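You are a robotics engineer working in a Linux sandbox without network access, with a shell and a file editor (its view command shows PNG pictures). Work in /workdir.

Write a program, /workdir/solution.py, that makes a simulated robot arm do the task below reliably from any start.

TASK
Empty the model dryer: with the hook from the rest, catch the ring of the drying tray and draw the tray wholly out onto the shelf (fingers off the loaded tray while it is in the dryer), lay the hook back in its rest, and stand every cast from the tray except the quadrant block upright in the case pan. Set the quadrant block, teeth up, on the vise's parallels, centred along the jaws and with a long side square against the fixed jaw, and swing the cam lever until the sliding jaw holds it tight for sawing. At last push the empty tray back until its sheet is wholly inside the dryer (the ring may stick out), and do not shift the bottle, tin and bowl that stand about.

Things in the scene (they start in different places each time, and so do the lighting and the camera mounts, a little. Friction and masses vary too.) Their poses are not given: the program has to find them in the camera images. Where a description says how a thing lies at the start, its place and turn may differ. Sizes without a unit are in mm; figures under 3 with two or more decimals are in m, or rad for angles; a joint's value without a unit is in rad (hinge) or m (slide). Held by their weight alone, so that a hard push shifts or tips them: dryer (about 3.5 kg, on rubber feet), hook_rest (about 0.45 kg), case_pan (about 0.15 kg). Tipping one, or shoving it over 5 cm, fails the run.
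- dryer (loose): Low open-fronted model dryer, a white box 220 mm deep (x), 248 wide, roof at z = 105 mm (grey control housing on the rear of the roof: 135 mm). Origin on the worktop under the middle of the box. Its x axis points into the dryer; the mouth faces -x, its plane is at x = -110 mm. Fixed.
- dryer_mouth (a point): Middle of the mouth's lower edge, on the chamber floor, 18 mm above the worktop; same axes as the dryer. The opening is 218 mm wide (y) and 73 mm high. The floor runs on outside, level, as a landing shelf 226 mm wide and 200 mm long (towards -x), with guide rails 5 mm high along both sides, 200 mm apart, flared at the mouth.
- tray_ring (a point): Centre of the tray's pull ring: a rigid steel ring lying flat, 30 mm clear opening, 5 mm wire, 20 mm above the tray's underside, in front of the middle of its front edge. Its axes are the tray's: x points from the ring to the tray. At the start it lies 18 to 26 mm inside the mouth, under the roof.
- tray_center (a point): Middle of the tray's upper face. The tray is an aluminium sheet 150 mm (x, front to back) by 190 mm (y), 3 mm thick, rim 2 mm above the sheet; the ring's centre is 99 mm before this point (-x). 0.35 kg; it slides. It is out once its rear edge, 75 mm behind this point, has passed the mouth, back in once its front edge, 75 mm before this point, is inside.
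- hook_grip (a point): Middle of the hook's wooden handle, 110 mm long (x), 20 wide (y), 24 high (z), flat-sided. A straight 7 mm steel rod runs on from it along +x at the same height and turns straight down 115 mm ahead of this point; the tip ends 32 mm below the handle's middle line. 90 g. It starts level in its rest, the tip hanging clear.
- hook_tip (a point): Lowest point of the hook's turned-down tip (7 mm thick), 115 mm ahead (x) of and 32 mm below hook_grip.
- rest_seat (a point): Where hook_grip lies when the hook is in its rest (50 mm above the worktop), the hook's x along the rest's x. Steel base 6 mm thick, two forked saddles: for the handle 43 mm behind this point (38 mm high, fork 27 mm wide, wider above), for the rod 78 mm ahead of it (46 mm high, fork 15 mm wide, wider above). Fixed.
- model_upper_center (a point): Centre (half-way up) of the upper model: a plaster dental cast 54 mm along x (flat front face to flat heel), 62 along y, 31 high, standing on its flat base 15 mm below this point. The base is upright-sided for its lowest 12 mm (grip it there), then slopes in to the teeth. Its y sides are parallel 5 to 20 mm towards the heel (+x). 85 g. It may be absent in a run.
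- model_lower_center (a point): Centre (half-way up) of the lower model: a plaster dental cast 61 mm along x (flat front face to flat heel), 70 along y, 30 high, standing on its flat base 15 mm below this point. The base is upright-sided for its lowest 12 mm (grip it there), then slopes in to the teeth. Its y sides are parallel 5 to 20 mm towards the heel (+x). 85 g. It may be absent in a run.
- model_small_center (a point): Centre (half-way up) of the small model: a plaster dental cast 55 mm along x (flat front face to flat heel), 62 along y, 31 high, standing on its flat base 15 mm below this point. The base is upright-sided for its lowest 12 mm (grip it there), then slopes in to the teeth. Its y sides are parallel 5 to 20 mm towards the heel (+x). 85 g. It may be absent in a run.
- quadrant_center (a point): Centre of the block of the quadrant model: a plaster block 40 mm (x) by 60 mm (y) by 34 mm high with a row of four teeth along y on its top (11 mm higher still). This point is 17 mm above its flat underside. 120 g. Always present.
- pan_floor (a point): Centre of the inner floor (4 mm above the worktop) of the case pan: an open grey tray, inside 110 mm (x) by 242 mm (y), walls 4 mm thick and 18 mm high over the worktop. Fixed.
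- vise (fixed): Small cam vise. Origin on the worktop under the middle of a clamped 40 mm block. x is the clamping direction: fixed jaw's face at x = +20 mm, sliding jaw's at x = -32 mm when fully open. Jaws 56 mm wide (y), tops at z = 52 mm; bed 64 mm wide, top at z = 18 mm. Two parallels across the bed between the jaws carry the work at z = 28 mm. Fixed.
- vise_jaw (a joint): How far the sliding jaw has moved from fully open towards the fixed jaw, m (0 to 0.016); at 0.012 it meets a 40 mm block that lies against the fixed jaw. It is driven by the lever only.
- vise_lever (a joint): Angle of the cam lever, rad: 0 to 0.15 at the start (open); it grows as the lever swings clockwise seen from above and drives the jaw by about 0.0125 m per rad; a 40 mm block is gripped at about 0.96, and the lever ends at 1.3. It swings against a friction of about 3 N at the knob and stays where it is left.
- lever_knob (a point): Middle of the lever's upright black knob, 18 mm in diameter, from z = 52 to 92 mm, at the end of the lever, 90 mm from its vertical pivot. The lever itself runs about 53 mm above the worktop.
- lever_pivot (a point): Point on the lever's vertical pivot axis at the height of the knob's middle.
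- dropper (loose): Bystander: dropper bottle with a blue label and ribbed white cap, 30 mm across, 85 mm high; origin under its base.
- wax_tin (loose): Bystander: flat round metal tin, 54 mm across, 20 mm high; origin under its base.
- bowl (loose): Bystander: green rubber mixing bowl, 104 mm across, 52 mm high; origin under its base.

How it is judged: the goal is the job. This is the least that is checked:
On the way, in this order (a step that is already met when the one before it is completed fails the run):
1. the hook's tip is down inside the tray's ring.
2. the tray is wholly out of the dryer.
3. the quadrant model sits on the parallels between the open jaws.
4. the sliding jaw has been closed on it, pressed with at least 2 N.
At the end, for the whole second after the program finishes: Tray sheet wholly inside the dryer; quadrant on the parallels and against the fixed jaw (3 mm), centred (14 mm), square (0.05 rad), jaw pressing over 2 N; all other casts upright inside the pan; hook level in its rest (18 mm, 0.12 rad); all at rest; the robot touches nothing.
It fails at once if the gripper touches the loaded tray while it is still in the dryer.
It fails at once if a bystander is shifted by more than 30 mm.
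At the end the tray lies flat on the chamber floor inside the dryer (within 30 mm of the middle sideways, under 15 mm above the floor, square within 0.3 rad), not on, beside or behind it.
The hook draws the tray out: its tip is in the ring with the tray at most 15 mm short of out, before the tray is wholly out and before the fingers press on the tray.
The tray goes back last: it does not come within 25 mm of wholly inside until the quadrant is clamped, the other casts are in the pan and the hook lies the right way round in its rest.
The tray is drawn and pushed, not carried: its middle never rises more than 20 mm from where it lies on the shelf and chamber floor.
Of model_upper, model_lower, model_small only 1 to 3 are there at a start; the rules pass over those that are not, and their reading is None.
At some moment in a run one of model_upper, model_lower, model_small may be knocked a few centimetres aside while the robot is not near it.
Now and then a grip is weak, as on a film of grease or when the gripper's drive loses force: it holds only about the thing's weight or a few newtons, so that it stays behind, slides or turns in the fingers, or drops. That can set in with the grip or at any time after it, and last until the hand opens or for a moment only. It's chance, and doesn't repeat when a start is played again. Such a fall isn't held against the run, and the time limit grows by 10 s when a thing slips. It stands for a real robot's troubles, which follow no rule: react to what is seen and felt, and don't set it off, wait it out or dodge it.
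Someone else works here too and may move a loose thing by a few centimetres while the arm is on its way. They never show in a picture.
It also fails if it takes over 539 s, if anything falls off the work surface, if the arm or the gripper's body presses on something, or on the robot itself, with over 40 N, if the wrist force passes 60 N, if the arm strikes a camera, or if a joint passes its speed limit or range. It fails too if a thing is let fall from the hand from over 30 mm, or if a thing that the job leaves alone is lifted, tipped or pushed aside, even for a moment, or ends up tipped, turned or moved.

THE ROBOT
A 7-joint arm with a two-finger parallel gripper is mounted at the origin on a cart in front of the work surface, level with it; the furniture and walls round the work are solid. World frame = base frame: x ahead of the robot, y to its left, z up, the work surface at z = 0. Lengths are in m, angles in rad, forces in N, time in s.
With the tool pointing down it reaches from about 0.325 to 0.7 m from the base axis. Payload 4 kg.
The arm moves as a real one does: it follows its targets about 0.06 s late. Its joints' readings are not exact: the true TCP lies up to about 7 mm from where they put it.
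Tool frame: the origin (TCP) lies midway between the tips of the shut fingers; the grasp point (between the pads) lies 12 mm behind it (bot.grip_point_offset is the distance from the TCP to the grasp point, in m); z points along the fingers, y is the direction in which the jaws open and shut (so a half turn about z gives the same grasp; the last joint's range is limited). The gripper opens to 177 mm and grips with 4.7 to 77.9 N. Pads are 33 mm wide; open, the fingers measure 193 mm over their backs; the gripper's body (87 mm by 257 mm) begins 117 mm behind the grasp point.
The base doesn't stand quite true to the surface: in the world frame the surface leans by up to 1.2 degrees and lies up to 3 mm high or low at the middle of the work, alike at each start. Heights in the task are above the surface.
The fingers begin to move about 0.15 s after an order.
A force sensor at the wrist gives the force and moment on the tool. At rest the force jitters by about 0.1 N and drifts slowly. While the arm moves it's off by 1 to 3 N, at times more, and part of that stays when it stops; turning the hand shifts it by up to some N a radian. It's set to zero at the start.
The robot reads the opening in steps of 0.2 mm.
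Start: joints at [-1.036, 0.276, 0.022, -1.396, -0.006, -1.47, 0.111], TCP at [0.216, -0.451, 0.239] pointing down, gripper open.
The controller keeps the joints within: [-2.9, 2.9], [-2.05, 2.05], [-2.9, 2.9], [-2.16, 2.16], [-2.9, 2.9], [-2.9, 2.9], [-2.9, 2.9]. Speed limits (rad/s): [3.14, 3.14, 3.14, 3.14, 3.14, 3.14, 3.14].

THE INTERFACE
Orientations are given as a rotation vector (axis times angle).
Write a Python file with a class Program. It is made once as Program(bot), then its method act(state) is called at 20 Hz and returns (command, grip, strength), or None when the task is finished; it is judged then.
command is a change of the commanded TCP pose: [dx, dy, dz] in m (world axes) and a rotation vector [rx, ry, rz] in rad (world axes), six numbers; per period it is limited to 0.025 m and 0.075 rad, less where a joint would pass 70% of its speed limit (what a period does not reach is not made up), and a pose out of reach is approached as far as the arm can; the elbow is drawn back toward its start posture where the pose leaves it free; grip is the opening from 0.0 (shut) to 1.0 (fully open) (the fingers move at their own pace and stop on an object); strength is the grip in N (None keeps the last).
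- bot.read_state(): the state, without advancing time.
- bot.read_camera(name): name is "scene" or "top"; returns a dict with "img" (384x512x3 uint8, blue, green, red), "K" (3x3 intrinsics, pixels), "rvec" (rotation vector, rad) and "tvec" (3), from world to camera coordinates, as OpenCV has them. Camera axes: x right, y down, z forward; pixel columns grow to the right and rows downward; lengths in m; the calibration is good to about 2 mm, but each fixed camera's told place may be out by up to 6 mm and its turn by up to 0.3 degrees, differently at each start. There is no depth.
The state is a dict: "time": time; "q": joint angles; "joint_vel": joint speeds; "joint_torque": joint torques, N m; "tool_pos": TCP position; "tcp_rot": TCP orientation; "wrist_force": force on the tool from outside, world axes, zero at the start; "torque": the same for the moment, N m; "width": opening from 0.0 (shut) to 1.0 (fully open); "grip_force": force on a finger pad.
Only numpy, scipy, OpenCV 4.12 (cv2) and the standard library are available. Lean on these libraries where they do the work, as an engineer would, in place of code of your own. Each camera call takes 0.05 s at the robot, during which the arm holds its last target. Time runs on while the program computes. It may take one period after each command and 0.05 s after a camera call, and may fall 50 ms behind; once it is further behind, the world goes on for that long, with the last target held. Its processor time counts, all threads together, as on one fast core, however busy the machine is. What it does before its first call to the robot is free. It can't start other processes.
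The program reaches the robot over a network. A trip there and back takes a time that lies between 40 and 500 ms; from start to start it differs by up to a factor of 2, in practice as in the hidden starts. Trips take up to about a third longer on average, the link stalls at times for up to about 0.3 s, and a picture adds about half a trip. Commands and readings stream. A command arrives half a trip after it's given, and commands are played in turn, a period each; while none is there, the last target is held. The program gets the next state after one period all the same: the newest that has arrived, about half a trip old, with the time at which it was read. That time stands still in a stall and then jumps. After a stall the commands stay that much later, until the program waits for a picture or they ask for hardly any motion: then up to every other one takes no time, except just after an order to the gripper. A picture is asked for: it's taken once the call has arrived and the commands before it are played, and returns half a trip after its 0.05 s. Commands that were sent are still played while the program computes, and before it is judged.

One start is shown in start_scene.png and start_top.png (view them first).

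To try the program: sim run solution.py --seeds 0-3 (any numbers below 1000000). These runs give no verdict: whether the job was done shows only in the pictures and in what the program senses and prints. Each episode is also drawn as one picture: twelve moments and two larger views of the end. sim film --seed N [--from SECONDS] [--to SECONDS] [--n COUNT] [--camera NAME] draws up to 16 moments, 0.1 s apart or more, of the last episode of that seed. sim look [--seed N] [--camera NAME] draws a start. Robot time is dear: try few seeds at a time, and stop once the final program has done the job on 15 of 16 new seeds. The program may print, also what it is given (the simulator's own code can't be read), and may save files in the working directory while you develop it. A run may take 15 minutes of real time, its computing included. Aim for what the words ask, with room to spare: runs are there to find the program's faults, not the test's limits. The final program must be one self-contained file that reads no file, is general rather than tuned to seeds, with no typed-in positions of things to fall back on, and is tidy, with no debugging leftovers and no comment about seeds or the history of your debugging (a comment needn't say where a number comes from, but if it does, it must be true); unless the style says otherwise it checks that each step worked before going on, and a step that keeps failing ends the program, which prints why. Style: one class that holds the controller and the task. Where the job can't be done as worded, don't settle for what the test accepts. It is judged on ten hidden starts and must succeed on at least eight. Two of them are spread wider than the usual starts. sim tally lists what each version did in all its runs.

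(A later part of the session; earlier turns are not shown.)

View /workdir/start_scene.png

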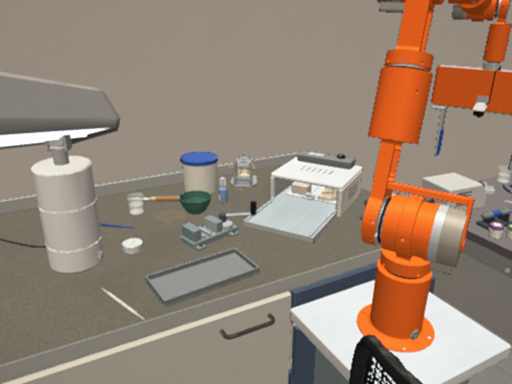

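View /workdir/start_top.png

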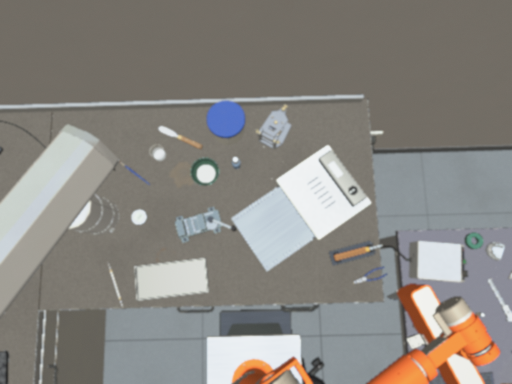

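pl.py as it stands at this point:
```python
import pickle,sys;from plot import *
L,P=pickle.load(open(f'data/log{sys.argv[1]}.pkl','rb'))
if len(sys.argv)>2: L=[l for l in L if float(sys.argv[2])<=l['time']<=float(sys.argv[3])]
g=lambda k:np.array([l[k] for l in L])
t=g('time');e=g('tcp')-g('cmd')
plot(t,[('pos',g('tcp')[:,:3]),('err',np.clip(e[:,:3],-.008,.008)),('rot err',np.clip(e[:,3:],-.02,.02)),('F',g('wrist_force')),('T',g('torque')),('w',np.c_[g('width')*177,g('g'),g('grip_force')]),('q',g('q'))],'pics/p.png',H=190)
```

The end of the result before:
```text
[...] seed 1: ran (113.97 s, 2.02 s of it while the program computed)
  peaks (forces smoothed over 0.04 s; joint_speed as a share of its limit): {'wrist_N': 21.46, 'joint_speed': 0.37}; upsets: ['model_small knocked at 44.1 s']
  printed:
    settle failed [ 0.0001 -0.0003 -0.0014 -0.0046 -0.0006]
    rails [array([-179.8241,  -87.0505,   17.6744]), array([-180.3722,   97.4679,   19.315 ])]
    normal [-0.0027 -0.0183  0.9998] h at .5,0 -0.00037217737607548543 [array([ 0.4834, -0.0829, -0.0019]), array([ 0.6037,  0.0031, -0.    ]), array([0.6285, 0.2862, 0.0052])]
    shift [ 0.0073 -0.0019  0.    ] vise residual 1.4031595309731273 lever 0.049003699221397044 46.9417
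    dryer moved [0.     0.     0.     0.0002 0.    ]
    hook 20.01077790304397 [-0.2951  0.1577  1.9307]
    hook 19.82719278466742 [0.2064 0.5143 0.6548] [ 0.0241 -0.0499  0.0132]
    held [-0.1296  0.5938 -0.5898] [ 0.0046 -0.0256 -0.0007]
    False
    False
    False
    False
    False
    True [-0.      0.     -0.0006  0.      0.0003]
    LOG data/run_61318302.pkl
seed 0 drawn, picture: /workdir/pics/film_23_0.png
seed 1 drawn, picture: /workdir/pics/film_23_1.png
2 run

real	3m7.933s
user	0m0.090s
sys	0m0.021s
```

```bash
cd /workdir; python3 pl.py 1; python3 - <<'E'
import pickle,cv2,numpy as np
rows=[]
for s in(0,1):
    L,P=pickle.load(open(f'data/log{s}.pkl','rb'))
    print([(i,p['tag'],p['name'],round(p['time'])) for i,p in enumerate(P)])
    im=lambda i:P[i]['view']['picture']['img']
    rows.append(np.hstack([cv2.resize(im(-1)[160:290,200:330],None,fx=7,fy=7,interpolation=cv2.INTER_CUBIC),cv2.resize(im(-2)[135:265,215:345],None,fx=7,fy=7,interpolation=cv2.INTER_CUBIC)]))
cv2.imwrite('pics/a.png',np.vstack(rows))
A=[np.vstack([im(i)[110:330,150:440],im(i+1)[90:310,150:440]]) for i in range(4,20,2)]
cv2.imwrite('pics/b.png',cv2.resize(np.vstack([np.hstack(A[:4]),np.hstack(A[4:])]),None,fx=1.7,fy=1.7,interpolation=cv2.INTER_CUBIC))
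E
```

View /workdir/pics/a.png

View /workdir/pics/b.png

View /workdir/pics/p.png

```text
[(0, '_job', 'top', 2), (1, '_job', 'scene', 2), (2, 'park', 'top', 50), (3, 'park', 'scene', 50), (4, 'hookhover', 'top', 53), (5, 'hookhover', 'scene', 53), (6, 'stage', 'top', 65), (7, 'stage', 'scene', 65), (8, 'insert', 'top', 72), (9, 'insert', 'scene', 72), (10, 'pull', 'top', 76), (11, 'pull', 'scene', 76), (12, 'pull', 'top', 81), (13, 'pull', 'scene', 81), (14, 'pull', 'top', 86), (15, 'pull', 'scene', 86), (16, 'unhook', 'top', 89), (17, 'unhook', 'scene', 89), (18, 'return', 'top', 94), (19, 'return', 'scene', 94), (20, 'park2', 'top', 103), (21, 'park2', 'scene', 103), (22, 'park2', 'top', 103)]
[(0, '_job', 'top', 2), (1, '_job', 'scene', 2), (2, 'park', 'top', 52), (3, 'park', 'scene', 52), (4, 'hookhover', 'top', 56), (5, 'hookhover', 'scene', 56), (6, 'stage', 'top', 68), (7, 'stage', 'scene', 68), (8, 'insert', 'top', 77), (9, 'insert', 'scene', 77), (10, 'pull', 'top', 81), (11, 'pull', 'scene', 81), (12, 'pull', 'top', 86), (13, 'pull', 'scene', 86), (14, 'pull', 'top', 91), (15, 'pull', 'scene', 91), (16, 'unhook', 'top', 94), (17, 'unhook', 'scene', 94), (18, 'return', 'top', 100), (19, 'return', 'scene', 100), (20, 'park2', 'top', 110), (21, 'park2', 'scene', 110), (22, 'park2', 'top', 110)]
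```

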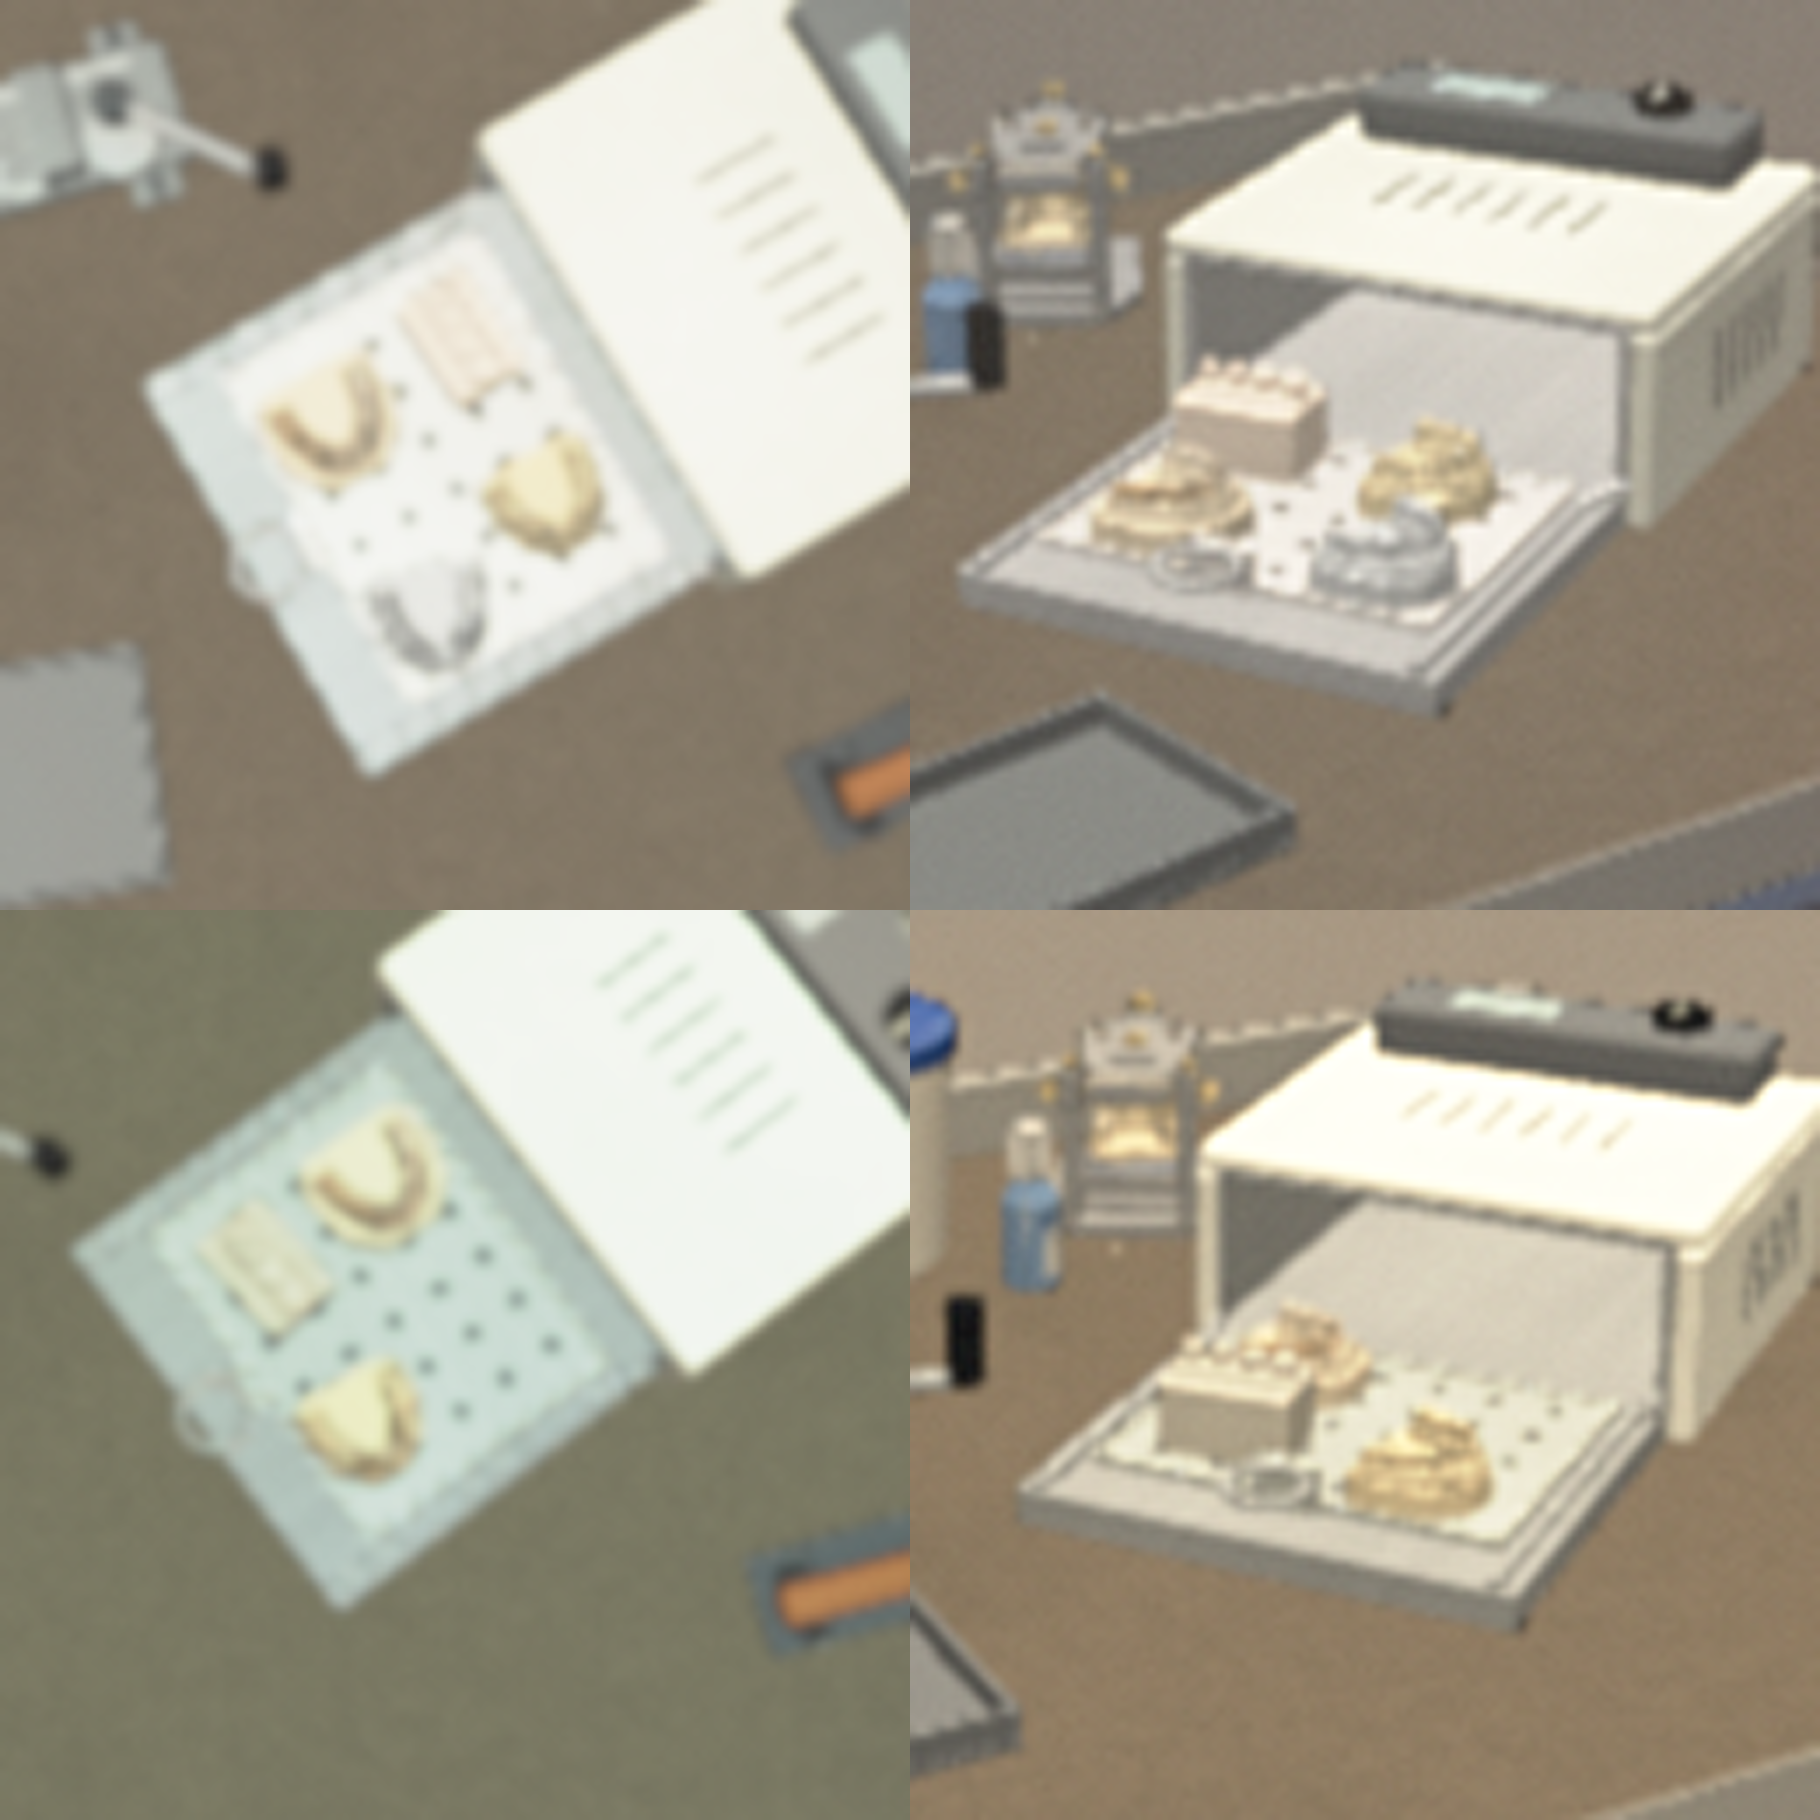

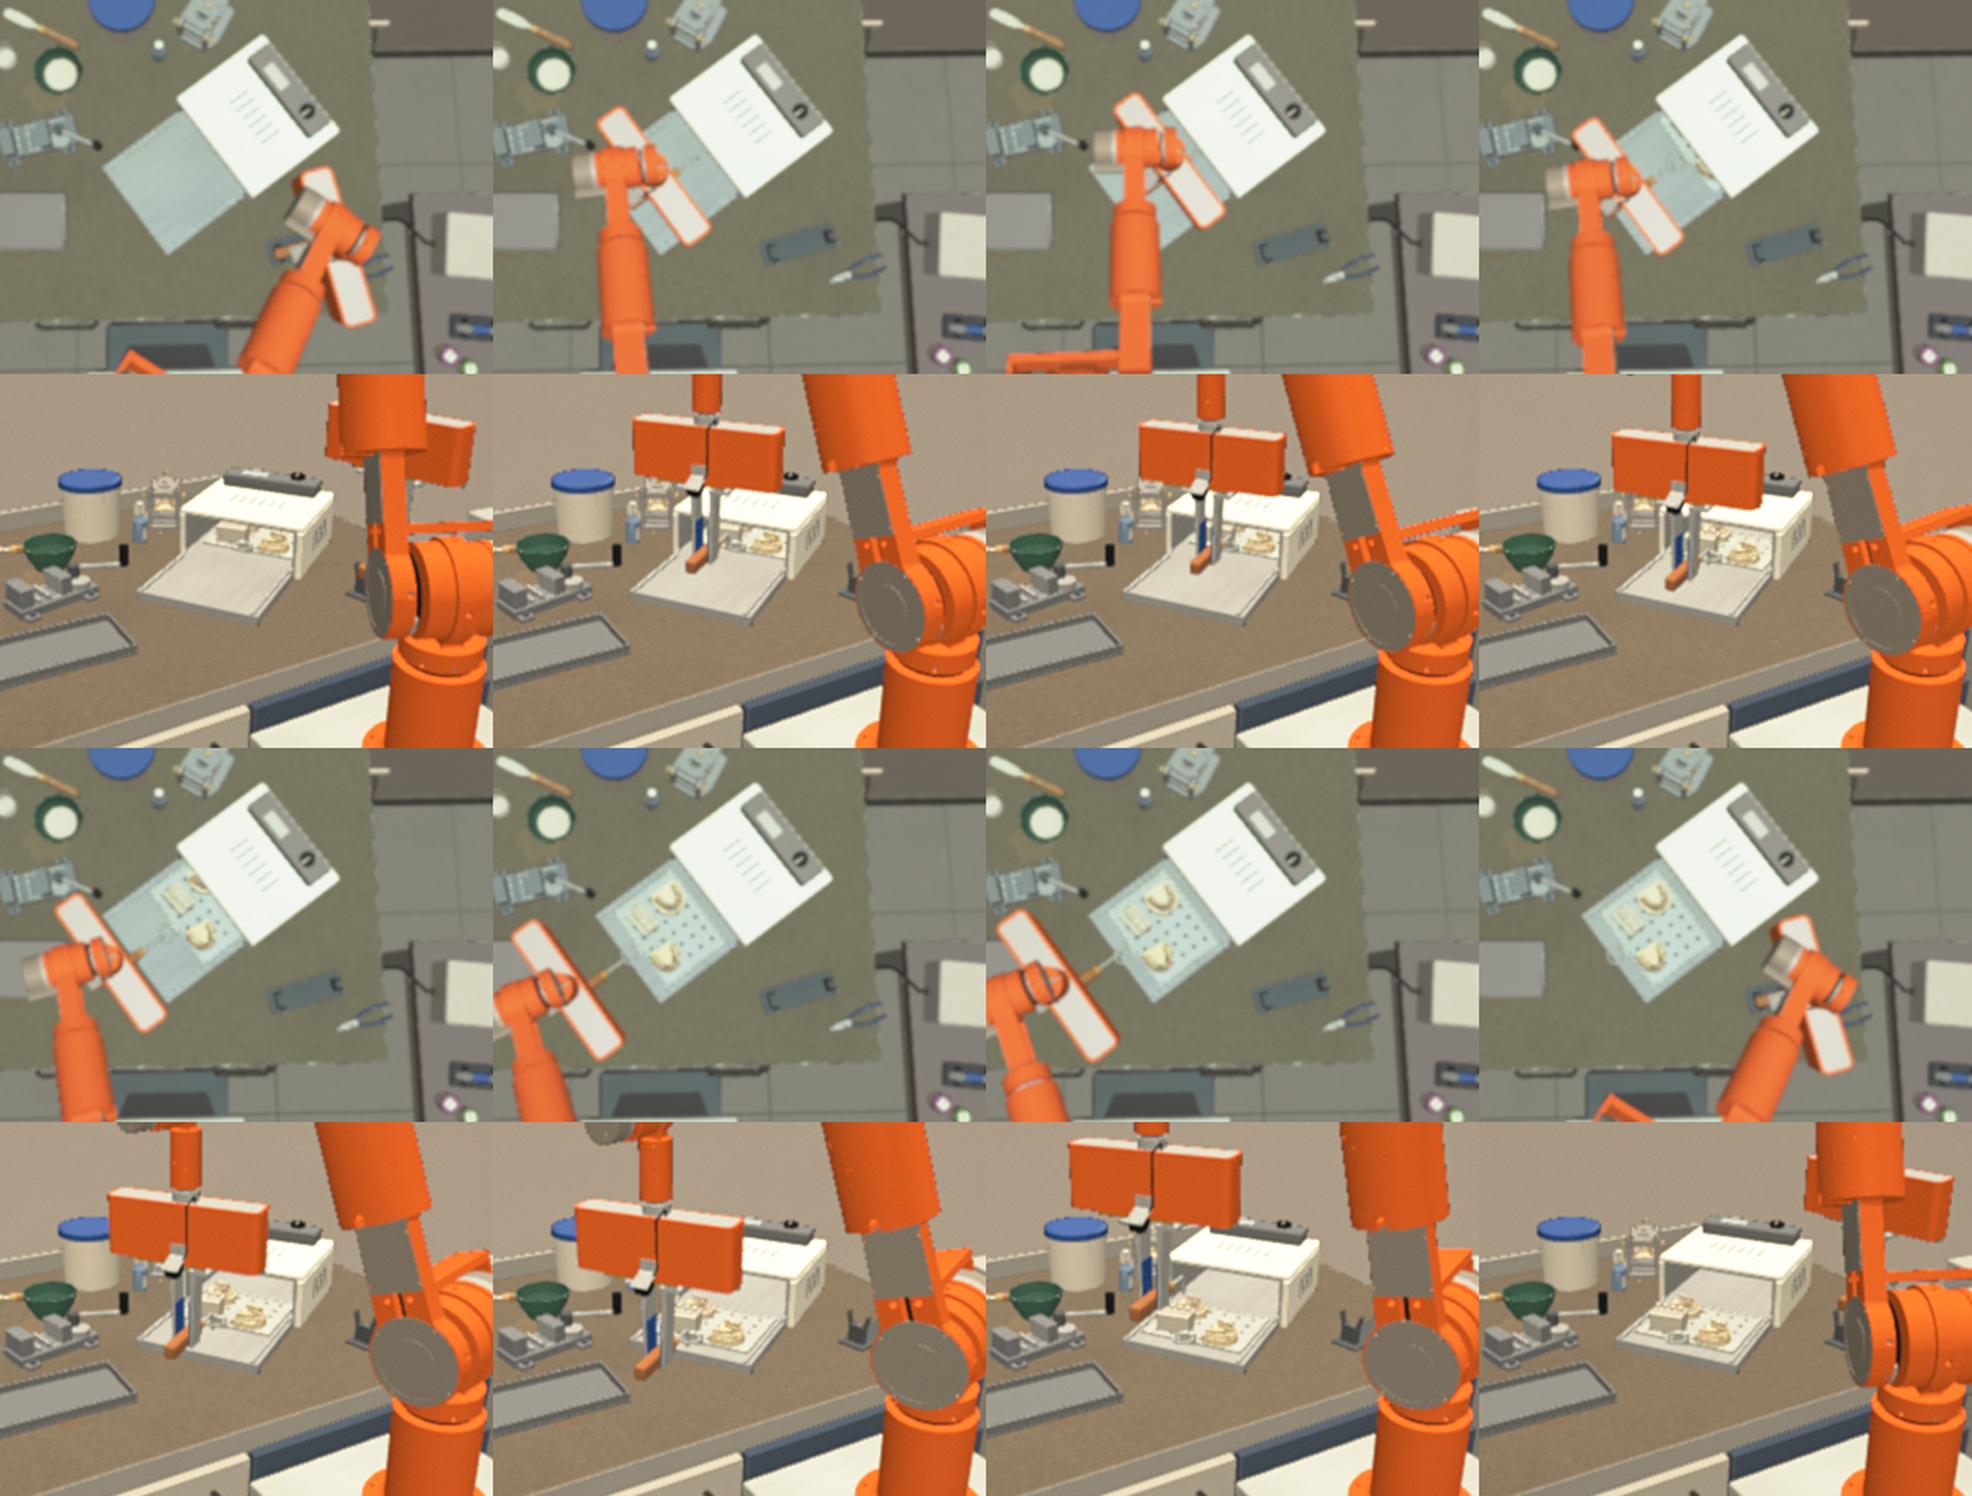

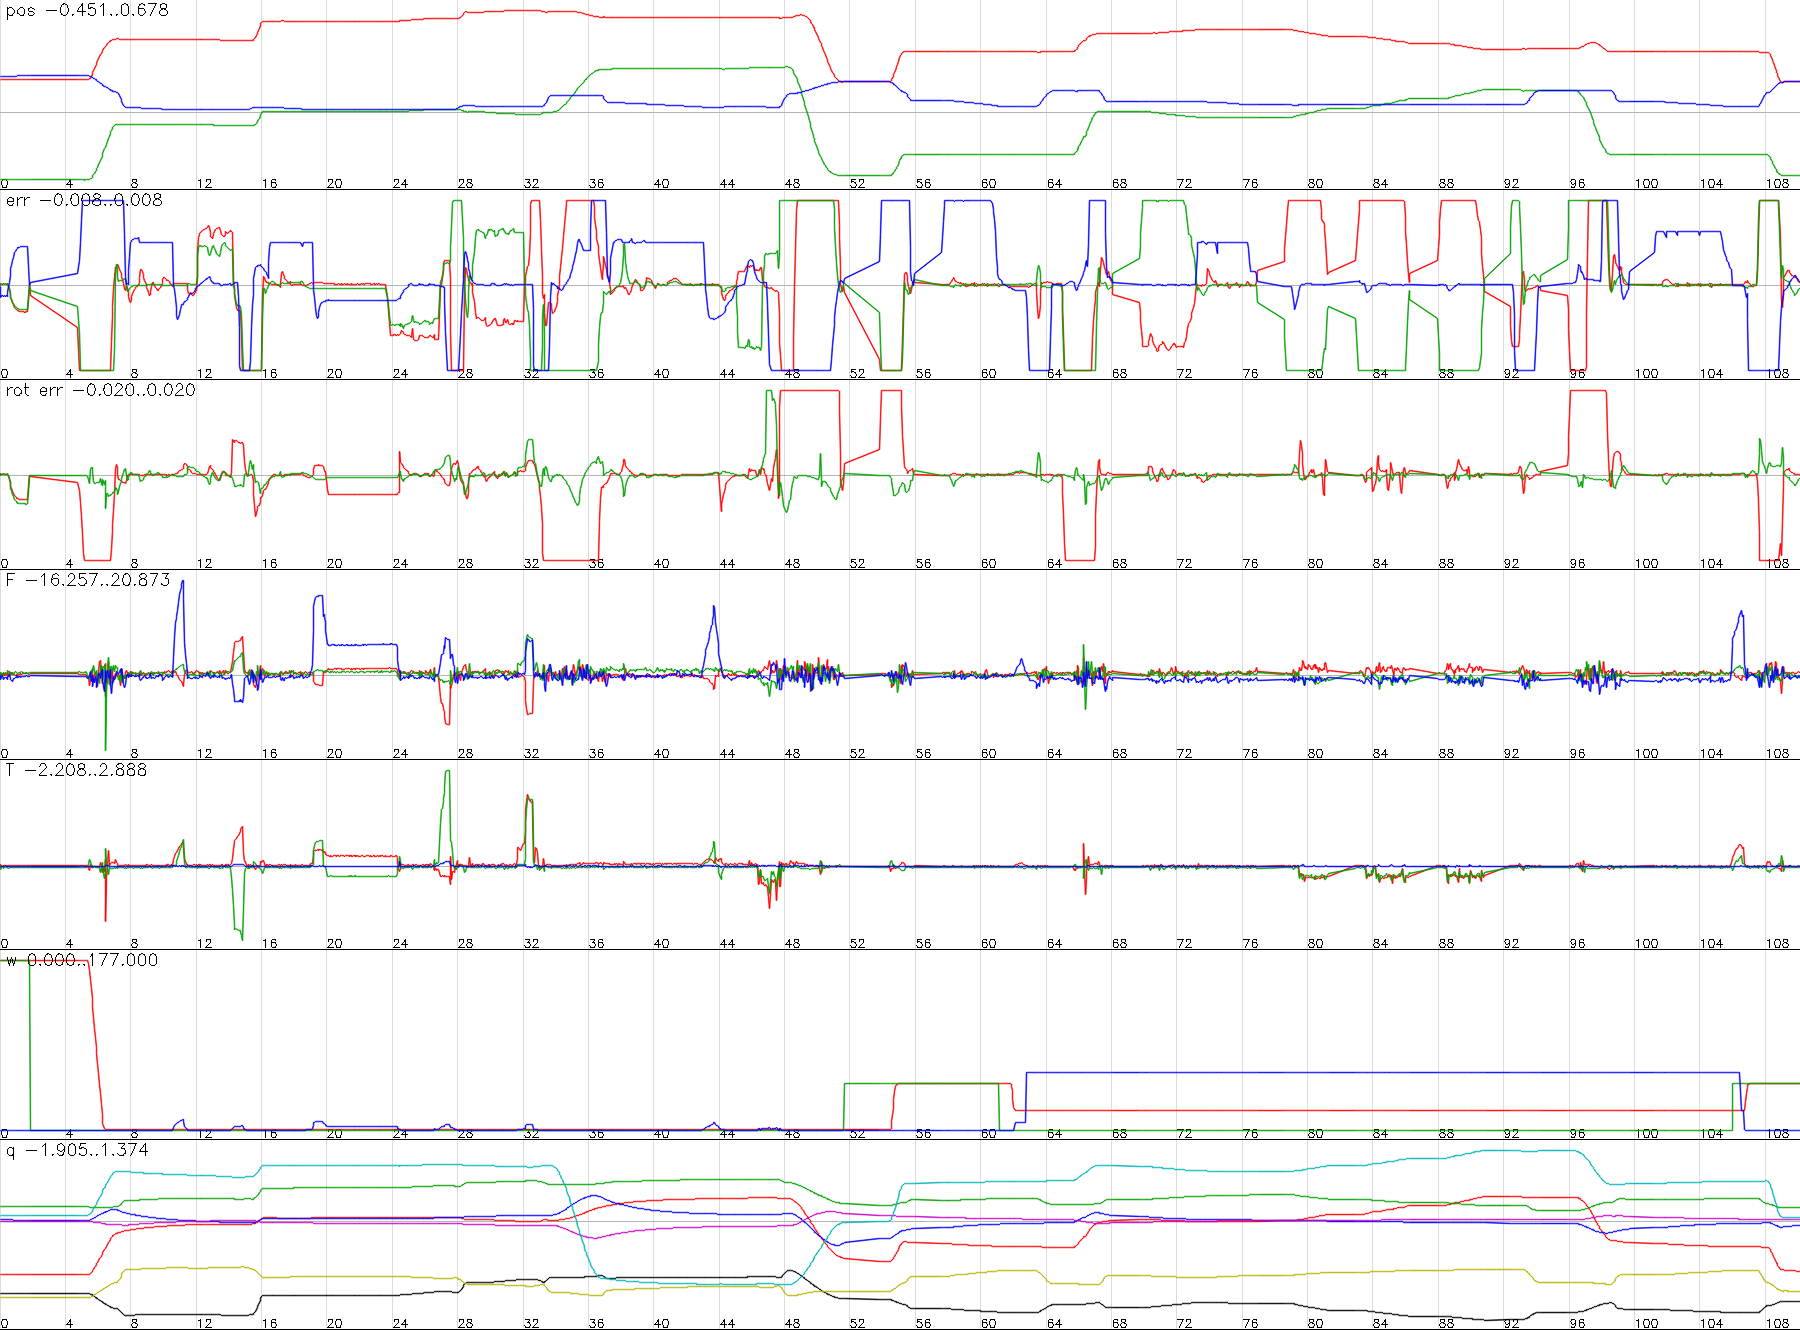

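```bash
cd /workdir; python3 pl.py 1 15 50; cat > off.py <<'E'
import pickle
exec(open('p1.py').read())
np.set_printoptions(precision=3,suppress=True,linewidth=190)
cv2.setNumThreads(1)
def logs(s): return pickle.load(open(f'data/log{s}.pkl','rb'))
def vw(p):
    v=SimpleNamespace(**p['view']);v.img=v.picture['img'].astype(np.float32);return v
def plan(v,pose,z,hx,hy,res):
    X,Y=np.meshgrid(np.arange(hx,-hx,-res),np.arange(hy,-hy,-res),indexing='ij')
    P=np.dstack([X,Y,X*0+z])*MM@axes(pose).T+pose[:3]
    return cv2.remap(v.img,project(v,P).astype(np.float32),None,cv2.INTER_CUBIC).clip(0,255).astype(np.uint8)
E
python3 - <<'E'
from off import *
o=[]
for s in(0,1):
    L,P=logs(s);v=vw(P[-1]);d,q=locate(v,DRYER,60,[.5,0],.5,np.arange(0,6.3,.1),1)
    im=plan(v,offset(d,-205),33,90,105,.22);im=(255*np.clip((im-120.)/135,0,1)).astype(np.uint8)
    for k in range(-100,101,20):
        cv2.line(im,(int((105-k)/.22),0),(int((105-k)/.22),12),0);cv2.putText(im,str(k),(int((105-k)/.22),25),0,.5,0)
        cv2.line(im,(0,int((90-k)/.22)),(12,int((90-k)/.22)),0);cv2.putText(im,str(k),(12,int((90-k)/.22)),0,.5,0)
    o.append(im)
cv2.imwrite('pics/a.png',np.hstack(o))
E
```

View /workdir/pics/p.png

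View /workdir/pics/a.png

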